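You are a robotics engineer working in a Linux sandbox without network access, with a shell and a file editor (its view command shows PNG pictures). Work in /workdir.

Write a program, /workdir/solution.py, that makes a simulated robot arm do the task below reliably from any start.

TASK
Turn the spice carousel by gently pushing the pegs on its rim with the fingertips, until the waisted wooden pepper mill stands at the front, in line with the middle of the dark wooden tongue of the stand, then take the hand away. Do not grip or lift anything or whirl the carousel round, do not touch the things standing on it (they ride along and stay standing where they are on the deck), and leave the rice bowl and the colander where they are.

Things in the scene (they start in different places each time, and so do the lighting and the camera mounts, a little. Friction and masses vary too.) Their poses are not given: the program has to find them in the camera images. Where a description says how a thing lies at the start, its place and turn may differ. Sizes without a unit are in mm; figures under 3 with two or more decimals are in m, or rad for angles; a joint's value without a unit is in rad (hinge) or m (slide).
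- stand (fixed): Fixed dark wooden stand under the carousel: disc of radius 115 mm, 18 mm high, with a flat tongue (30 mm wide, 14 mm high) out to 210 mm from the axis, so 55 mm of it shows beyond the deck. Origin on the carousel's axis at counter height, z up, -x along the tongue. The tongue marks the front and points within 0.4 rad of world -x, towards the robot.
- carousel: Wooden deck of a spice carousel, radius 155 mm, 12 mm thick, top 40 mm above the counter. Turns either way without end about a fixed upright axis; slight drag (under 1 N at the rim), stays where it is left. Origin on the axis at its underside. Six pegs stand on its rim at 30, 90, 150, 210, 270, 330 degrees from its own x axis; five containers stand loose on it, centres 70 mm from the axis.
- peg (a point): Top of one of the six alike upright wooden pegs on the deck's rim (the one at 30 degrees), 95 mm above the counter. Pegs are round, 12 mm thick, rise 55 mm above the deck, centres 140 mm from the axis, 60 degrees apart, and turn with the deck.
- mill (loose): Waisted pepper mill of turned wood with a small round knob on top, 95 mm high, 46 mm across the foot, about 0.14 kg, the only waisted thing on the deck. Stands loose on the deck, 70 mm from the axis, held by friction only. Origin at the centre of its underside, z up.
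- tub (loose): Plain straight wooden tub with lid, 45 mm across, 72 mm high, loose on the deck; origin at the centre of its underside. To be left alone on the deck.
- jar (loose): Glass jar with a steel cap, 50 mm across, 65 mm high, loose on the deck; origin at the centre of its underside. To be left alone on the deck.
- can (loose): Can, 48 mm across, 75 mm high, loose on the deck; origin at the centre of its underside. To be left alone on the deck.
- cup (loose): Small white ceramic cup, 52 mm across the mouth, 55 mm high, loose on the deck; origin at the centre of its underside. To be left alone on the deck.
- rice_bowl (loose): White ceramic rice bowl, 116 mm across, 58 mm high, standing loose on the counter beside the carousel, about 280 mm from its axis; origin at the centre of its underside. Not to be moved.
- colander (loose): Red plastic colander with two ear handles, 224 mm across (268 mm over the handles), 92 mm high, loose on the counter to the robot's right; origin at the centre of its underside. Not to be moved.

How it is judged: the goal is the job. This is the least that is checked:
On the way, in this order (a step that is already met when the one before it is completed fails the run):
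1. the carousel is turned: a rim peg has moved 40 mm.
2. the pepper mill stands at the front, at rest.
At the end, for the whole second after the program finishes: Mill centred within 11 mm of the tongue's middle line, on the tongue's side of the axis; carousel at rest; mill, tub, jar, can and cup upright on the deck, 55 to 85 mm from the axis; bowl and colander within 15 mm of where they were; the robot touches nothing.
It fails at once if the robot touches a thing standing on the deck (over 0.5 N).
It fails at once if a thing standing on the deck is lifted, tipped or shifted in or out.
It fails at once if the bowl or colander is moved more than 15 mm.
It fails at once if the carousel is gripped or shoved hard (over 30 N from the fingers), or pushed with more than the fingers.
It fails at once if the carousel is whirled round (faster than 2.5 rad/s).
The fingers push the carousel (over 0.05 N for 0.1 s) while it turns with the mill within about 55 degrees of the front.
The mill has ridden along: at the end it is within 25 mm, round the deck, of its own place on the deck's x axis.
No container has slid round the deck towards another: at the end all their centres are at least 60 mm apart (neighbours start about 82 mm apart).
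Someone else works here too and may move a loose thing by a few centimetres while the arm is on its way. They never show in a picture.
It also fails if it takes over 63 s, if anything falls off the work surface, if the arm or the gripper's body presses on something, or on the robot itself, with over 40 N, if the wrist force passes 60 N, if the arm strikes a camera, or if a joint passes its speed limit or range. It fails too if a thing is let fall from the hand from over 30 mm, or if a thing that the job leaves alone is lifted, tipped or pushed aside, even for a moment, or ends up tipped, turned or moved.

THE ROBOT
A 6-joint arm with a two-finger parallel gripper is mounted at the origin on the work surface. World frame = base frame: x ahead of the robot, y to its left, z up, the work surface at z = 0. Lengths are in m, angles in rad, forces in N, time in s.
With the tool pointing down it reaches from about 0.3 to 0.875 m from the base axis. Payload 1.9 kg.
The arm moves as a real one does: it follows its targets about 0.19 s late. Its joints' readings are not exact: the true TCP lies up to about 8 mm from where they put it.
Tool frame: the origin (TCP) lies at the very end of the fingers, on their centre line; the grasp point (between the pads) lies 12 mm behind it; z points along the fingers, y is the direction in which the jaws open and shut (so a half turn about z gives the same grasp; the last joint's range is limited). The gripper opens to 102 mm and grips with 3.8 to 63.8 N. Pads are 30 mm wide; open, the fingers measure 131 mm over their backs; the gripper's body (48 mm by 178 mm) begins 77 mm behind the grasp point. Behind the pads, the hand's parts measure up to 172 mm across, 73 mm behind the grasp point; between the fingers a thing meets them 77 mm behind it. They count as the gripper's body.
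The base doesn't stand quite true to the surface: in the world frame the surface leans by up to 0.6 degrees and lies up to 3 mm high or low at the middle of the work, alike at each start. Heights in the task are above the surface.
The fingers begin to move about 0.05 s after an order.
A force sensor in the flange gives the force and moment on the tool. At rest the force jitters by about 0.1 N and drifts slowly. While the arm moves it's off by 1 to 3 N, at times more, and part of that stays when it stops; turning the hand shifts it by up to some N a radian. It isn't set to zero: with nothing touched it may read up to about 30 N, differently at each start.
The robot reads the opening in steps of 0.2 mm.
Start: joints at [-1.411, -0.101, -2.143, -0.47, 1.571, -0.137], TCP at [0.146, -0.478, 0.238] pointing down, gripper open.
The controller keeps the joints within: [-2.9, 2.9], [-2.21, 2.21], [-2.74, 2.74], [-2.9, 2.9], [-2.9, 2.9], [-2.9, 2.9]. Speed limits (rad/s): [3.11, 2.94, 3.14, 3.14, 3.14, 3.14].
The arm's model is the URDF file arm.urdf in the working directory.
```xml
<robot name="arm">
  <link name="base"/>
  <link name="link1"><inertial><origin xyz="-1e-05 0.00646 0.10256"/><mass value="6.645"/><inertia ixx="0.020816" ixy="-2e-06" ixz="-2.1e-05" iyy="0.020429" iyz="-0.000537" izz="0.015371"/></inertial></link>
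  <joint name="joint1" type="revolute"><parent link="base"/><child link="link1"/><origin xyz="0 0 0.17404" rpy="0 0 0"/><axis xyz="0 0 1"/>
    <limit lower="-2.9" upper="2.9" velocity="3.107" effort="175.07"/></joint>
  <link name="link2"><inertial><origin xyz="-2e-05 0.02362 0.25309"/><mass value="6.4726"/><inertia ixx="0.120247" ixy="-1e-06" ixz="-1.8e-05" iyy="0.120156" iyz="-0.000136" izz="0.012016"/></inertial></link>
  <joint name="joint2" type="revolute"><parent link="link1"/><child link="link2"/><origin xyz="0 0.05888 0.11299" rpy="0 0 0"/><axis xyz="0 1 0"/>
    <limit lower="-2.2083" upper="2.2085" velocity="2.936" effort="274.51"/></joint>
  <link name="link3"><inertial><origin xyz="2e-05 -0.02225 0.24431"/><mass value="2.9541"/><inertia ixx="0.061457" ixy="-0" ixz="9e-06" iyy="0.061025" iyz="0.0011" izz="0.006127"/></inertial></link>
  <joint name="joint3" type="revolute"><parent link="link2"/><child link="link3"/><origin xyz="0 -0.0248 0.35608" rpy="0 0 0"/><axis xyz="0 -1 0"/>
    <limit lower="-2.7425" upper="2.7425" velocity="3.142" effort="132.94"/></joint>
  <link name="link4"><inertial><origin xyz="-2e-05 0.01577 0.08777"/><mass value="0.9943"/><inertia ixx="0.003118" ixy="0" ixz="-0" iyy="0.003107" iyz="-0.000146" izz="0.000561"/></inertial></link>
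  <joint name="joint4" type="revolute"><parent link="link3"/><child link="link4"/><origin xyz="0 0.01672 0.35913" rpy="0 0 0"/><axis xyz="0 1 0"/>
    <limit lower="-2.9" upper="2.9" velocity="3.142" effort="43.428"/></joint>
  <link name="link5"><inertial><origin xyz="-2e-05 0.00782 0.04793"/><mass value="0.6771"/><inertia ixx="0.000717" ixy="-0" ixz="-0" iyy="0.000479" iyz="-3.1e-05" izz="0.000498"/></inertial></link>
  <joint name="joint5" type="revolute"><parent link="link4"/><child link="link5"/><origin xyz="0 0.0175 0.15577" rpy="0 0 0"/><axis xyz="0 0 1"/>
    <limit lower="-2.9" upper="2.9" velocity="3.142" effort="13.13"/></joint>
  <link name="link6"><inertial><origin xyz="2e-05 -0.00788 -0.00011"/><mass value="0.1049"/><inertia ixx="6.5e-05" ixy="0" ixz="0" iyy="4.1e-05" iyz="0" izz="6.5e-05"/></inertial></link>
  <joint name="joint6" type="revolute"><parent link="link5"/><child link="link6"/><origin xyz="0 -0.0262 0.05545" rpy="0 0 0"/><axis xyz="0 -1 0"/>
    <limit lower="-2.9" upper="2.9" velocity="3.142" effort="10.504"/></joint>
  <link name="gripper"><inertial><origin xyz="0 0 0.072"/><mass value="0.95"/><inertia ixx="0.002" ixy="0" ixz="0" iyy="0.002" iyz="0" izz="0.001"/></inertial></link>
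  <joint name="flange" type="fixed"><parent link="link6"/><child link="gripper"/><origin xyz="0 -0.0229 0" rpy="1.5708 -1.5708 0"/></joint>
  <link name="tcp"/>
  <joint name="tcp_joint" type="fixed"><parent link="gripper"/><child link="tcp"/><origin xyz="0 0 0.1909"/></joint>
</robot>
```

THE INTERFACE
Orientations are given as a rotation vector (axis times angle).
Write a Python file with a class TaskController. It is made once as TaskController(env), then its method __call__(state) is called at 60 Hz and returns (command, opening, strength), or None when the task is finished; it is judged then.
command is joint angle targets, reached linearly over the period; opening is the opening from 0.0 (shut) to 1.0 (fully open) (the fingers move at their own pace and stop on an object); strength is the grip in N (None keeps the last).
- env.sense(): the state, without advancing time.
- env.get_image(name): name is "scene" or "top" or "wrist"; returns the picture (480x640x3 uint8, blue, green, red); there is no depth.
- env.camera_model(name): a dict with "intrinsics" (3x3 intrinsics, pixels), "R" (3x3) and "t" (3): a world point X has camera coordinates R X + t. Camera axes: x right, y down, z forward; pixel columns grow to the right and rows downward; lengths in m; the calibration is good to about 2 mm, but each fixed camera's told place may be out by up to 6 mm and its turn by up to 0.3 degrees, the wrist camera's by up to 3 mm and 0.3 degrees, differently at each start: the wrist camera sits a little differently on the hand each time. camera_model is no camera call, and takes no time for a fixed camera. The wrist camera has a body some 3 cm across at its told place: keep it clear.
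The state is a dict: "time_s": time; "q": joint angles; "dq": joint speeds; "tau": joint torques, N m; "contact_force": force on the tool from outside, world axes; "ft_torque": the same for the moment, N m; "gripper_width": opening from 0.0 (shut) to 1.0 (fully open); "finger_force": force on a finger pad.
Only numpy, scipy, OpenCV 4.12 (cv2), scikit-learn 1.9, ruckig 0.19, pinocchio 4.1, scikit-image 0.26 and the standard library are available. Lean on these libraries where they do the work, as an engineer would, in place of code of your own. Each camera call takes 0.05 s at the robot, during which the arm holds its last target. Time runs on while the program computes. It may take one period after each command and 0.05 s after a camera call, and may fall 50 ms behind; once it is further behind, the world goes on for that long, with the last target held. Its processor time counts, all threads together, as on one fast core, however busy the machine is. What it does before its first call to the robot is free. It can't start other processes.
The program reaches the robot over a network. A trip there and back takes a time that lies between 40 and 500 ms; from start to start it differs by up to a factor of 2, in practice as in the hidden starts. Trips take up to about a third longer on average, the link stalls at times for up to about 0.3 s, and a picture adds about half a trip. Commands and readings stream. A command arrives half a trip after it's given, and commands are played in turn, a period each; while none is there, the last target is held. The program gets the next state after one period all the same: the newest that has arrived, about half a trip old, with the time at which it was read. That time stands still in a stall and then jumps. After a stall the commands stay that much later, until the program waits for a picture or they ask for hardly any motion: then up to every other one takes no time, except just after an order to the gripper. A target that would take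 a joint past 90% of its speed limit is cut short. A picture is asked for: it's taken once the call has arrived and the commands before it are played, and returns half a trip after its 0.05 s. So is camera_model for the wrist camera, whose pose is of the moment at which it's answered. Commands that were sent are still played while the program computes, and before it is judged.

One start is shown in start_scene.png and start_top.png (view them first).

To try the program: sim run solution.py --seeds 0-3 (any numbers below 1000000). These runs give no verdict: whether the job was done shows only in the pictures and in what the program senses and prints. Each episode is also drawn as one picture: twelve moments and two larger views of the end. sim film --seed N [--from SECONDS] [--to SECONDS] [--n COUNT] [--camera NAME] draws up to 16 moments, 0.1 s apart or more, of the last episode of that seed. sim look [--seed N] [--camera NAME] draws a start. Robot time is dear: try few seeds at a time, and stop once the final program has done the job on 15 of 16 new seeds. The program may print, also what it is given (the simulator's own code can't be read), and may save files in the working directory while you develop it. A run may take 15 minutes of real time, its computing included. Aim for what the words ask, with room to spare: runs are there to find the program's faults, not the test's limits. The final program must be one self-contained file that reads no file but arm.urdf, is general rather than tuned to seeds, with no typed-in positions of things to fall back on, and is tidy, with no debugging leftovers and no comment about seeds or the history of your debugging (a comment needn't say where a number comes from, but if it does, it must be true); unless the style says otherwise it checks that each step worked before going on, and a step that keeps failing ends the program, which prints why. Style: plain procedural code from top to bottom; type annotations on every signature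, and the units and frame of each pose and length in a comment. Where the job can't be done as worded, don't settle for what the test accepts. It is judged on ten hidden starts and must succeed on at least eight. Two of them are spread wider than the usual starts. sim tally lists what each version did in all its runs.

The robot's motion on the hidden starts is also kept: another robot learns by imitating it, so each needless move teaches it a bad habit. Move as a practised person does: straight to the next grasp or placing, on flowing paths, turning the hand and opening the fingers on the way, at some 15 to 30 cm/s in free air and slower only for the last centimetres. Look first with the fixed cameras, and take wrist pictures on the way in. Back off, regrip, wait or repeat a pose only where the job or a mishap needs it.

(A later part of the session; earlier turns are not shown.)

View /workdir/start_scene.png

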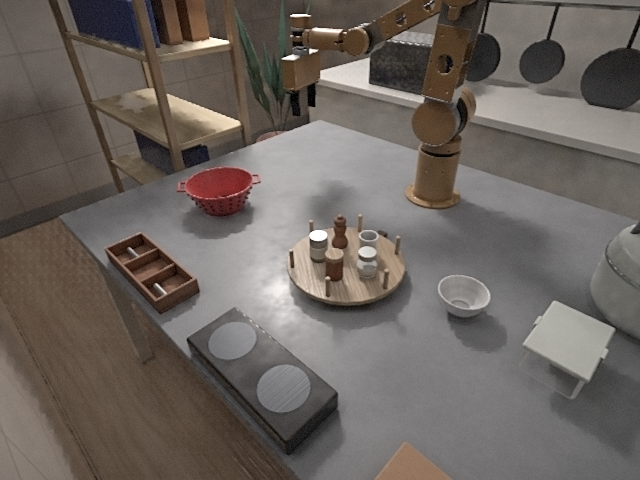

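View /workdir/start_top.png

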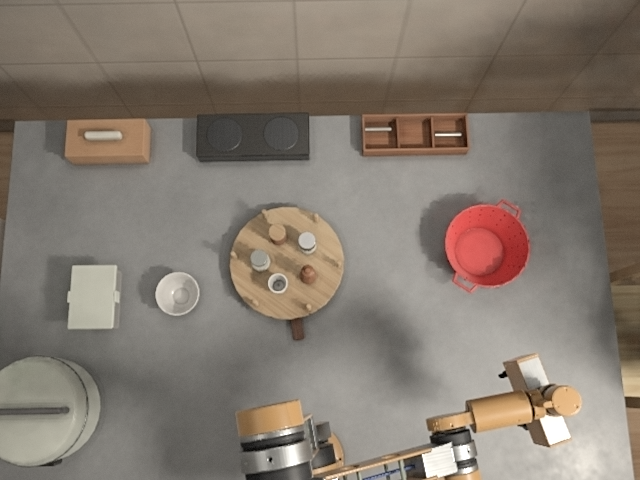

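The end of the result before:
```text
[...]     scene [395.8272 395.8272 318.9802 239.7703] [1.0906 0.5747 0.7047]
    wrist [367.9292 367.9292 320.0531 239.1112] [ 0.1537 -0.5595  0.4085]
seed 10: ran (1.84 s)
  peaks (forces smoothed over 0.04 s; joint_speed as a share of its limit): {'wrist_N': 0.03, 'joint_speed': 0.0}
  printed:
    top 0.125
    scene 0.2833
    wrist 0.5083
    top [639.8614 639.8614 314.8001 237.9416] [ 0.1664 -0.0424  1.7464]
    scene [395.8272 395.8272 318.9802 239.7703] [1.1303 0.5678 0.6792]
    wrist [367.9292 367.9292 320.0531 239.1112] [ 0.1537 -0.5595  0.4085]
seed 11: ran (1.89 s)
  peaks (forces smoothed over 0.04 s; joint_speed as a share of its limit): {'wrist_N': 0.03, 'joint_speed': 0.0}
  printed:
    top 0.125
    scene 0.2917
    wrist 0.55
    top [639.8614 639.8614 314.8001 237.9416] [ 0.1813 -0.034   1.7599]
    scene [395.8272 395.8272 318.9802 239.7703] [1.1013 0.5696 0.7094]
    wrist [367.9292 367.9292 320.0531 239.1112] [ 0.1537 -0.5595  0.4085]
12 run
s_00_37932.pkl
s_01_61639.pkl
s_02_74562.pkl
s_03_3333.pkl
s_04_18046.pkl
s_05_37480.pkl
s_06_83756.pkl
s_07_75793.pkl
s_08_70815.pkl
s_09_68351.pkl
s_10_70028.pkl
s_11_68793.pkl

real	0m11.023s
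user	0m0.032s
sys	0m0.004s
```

```bash
cd /workdir; cat > dev/v1.py <<'E'
import pickle,glob,cv2,numpy as np,pinocchio as pin
np.set_printoptions(precision=4,suppress=True)
fs=sorted(glob.glob('data/s_*.pkl'))
T=[];S=[]
for f in fs:
    d=pickle.load(open(f,'rb'))
    im,m=d['top']
    lab=cv2.cvtColor(im,cv2.COLOR_BGR2LAB).astype(float)
    hsv=cv2.cvtColor(cv2.GaussianBlur(im,(5,5),0),cv2.COLOR_BGR2HSV)
    mask=((hsv[...,0]>8)&(hsv[...,0]<25)&(hsv[...,1]>60)).astype(np.float32)
    mask[:150]=0;mask[350:]=0;mask[:,:120]=0;mask[:,480:]=0
    k=cv2.circle(np.zeros((115,115),np.float32),(57,57),56,1,-1)
    r=cv2.filter2D(mask,-1,k);y,x=np.unravel_index(r.argmax(),r.shape)
    T.append(cv2.resize(im[y-75:y+85,x-80:x+80],None,fx=3,fy=3,interpolation=cv2.INTER_CUBIC))
    K,R,t=[np.array(m[k]) for k in('intrinsics','R','t')]
    C=-R.T@t;ray=R.T@np.linalg.solve(K,[x,y,1]);P=C+ray*(0.04-C[2])/ray[2];print(P)
    im,m=d['scene'];K,R,t=[np.array(m[k]) for k in('intrinsics','R','t')]
    p=K@(R@P+t);x,y=(p[:2]/p[2]).astype(int)
    S.append(cv2.resize(im[y-85:y+75,x-80:x+80],None,fx=3,fy=3,interpolation=cv2.INTER_CUBIC))
for n,L in(('a',T),('b',S)):cv2.imwrite(f'pics/{n}.png',np.vstack([np.hstack(L[i:i+4]) for i in (0,4,8)]))
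print(d['state'], d['wrist'][1])
M=pin.buildModelFromUrdf('arm.urdf');D=M.createData();pin.framesForwardKinematics(M,D,np.array(d['state']['q']))
X=D.oMf[M.getFrameId('tcp')];print(X)
m=d['wrist'][1];R,t=np.array(m['R']),np.array(m['t'])
print(X.inverse()*pin.SE3(R.T,-R.T@t))
E
python3 dev/v1.py
```

View /workdir/pics/a.png

View /workdir/pics/b.png

```text
[0.5472 0.0822 0.04  ]
[0.5073 0.0326 0.04  ]
[0.5108 0.019  0.04  ]
[ 0.5556 -0.1265  0.04  ]
[ 0.5776 -0.043   0.04  ]
[0.6173 0.0109 0.04  ]
[0.5723 0.1276 0.04  ]
[0.5643 0.0534 0.04  ]
[0.5117 0.1436 0.04  ]
[0.6013 0.0421 0.04  ]
[0.5984 0.0069 0.04  ]
[ 0.5746 -0.034   0.04  ]
{'time_s': 0.0, 'q': array([-1.411 , -0.1009, -2.1434, -0.4698,  1.5708, -0.137 ]), 'dq': array([ 0.0013, -0.0007, -0.0032, -0.0026, -0.0005, -0.0012]), 'tau': array([ -0.0313, -15.9621,  19.1544,  -4.473 ,  -0.0051,  -0.0086]), 'contact_force': array([-5.7123,  3.6953, -4.4293]), 'ft_torque': array([ 0.0328, -0.006 , -0.0398]), 'finger_force': 0.0, 'gripper_width': 0.999656728128678} {'intrinsics': array([[367.9292,   0.    , 320.0531],
       [  0.    , 367.9292, 239.1112],
       [  0.    ,   0.    ,   1.    ]]), 'R': array([[-0.9561, -0.293 ,  0.0005],
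       [-0.2813,  0.9185,  0.2779],
       [-0.0819,  0.2655, -0.9606]]), 't': array([-0.0172,  0.4436,  0.5535])}
  R =
    0.292455    -0.956279 -0.000291823
   -0.956277    -0.292455   0.00189252
 -0.00189512 -0.000274412    -0.999998
  p = 0.146167 -0.47763 0.237698

  R =
 0.000530716    -0.961144    -0.276047
           1  0.000300241  0.000877172
-0.000760208    -0.276048     0.961144
  p = 0.0801637 0.0167036 -0.170924
```

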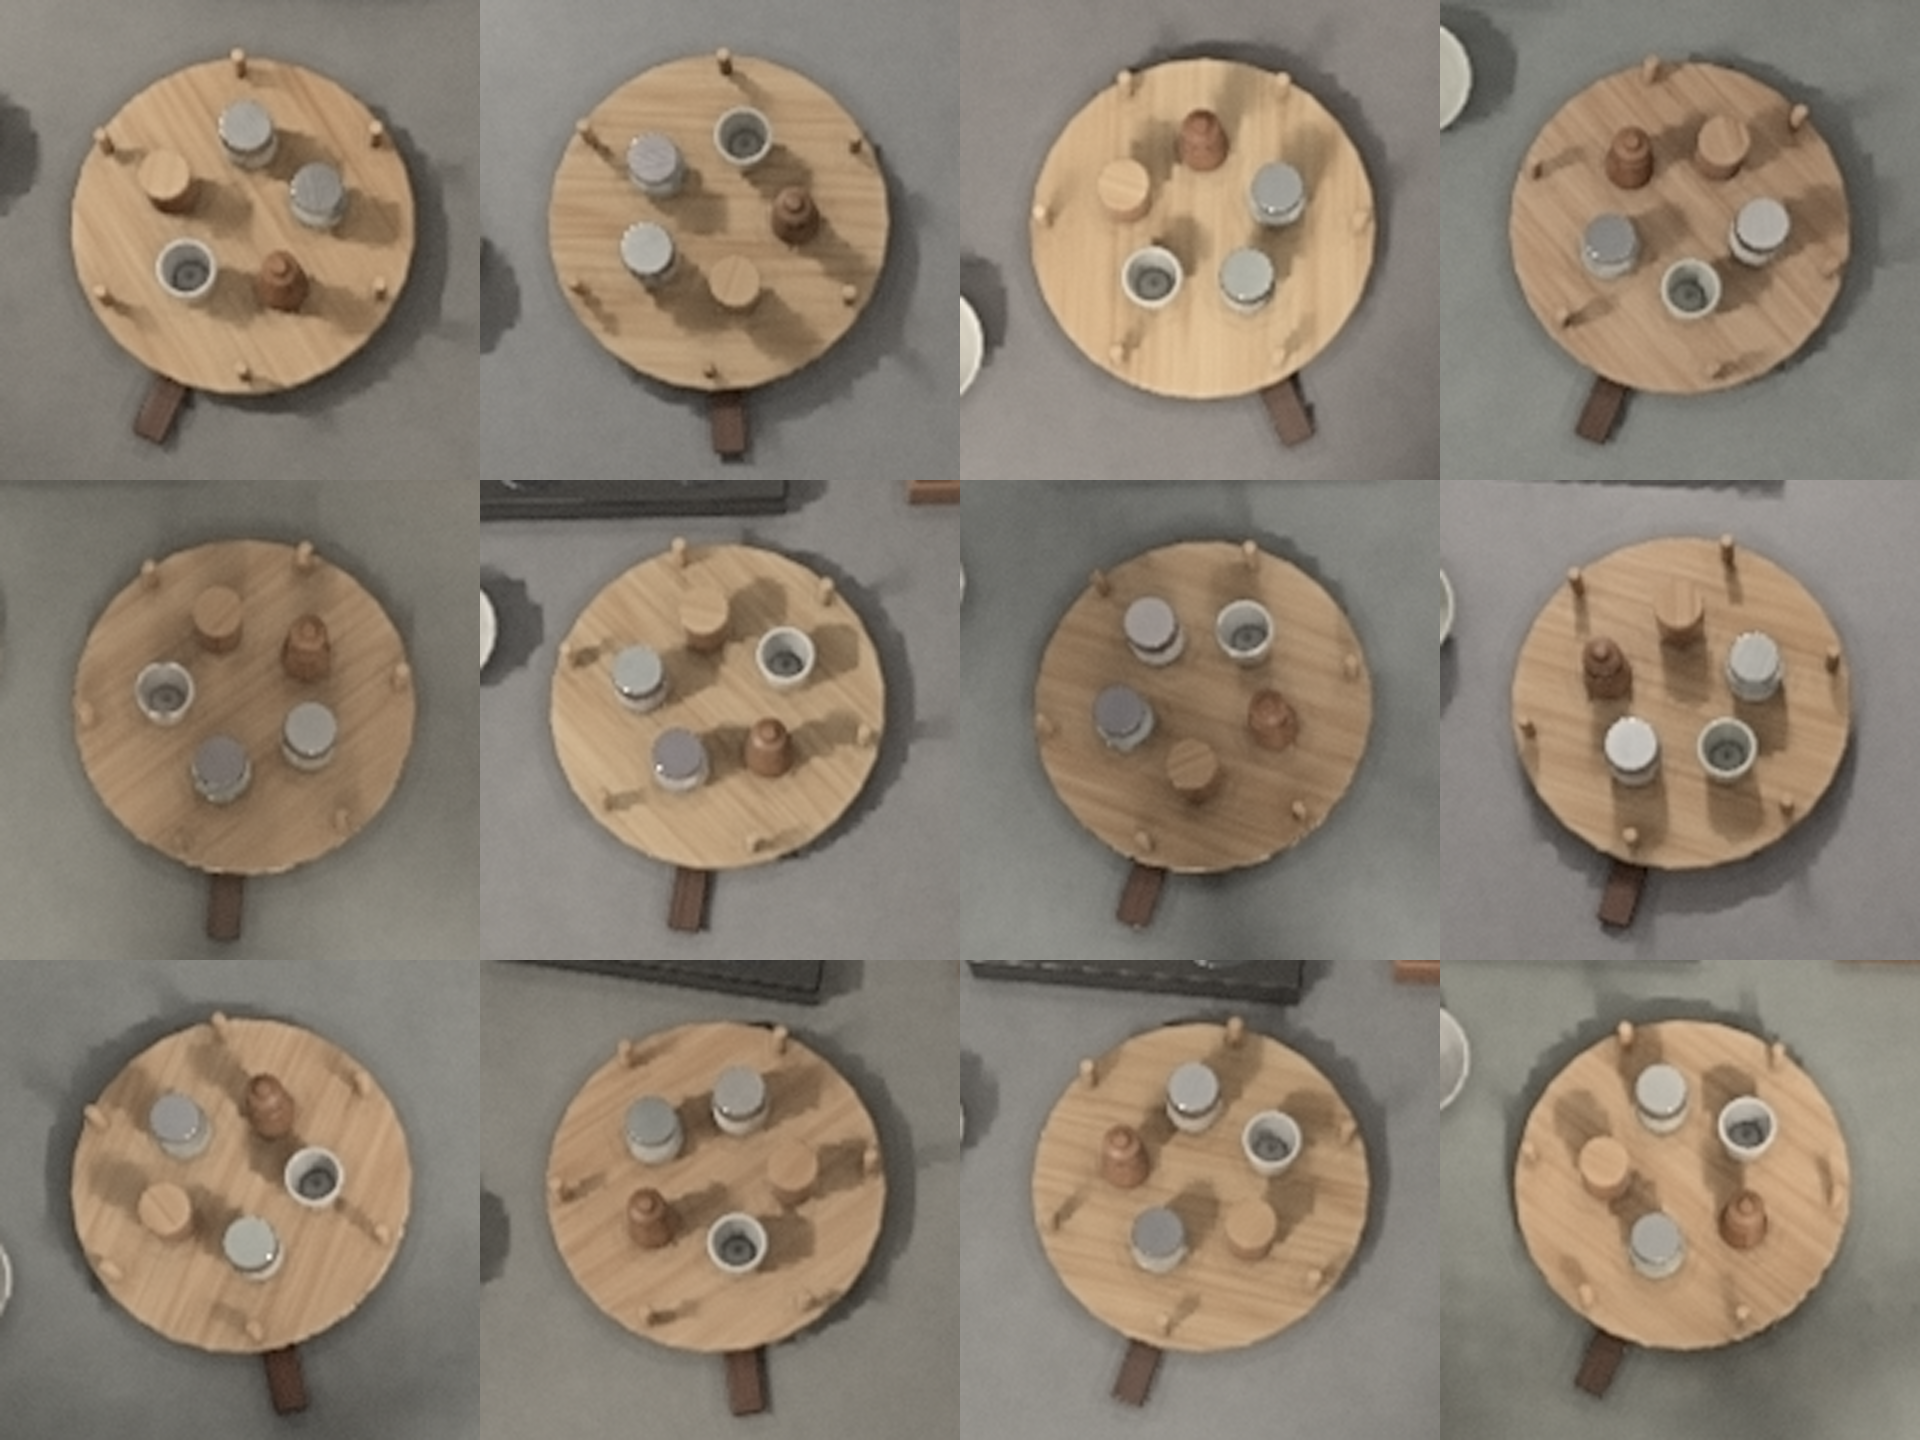

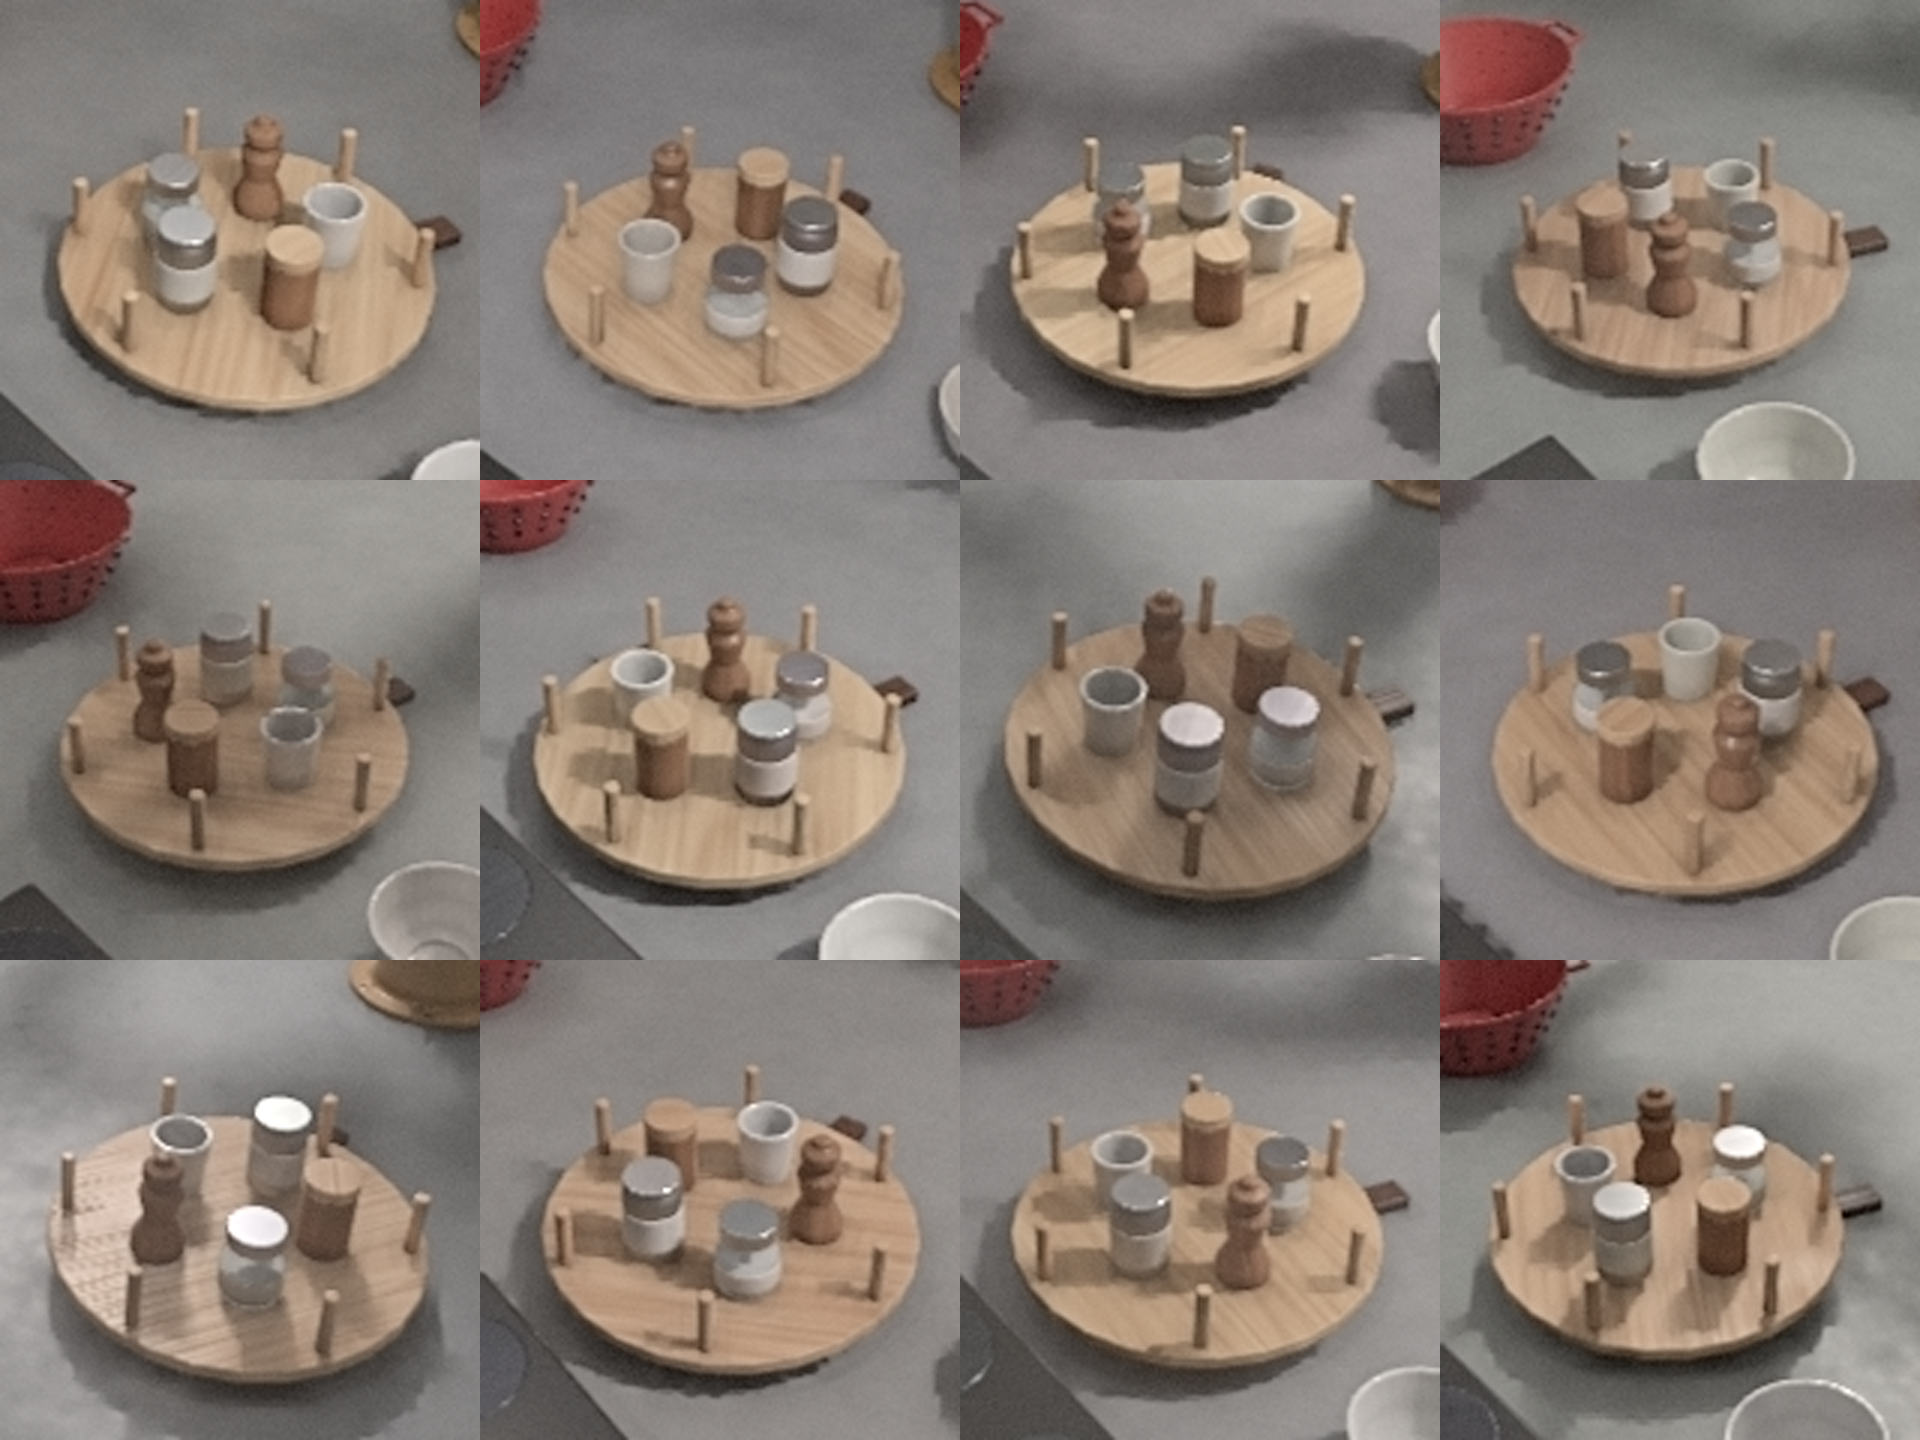

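```bash
cd /workdir; cat > dev/v2.py <<'E'
import pickle,glob,cv2,numpy as np
fs=sorted(glob.glob('data/s_*.pkl'))
rows=[]
for i in (3,4,6,8):
    d=pickle.load(open(fs[i],'rb'))
    row=[]
    for n,(y0,x0) in(('top',(140,180)),('scene',(180,240))):
        im=d[n][0][y0:y0+200,x0:x0+240].astype(np.float32)+8
        b,g,r=cv2.split(im)
        row+=[np.clip((r-b)*2.5+40,0,255),np.clip(np.log(r/g)*400+30,0,255)]
    rows.append(np.hstack(row))
cv2.imwrite('pics/a.png',cv2.resize(np.vstack(rows),None,fx=2,fy=2,interpolation=cv2.INTER_NEAREST))
d=pickle.load(open(fs[7],'rb'));d2=pickle.load(open(fs[0],'rb'))
cv2.imwrite('pics/b.png',np.hstack([cv2.resize(d['wrist'][0][240:420,:],None,fx=2.5,fy=2.5,interpolation=cv2.INTER_CUBIC)]))
E
python3 dev/v2.py
```

View /workdir/pics/a.png

View /workdir/pics/b.png

```text
[ WARN:0@0.037] global loadsave.cpp:1063 imwrite_ Unsupported depth image for selected encoder is fallbacked to CV_8U.
```

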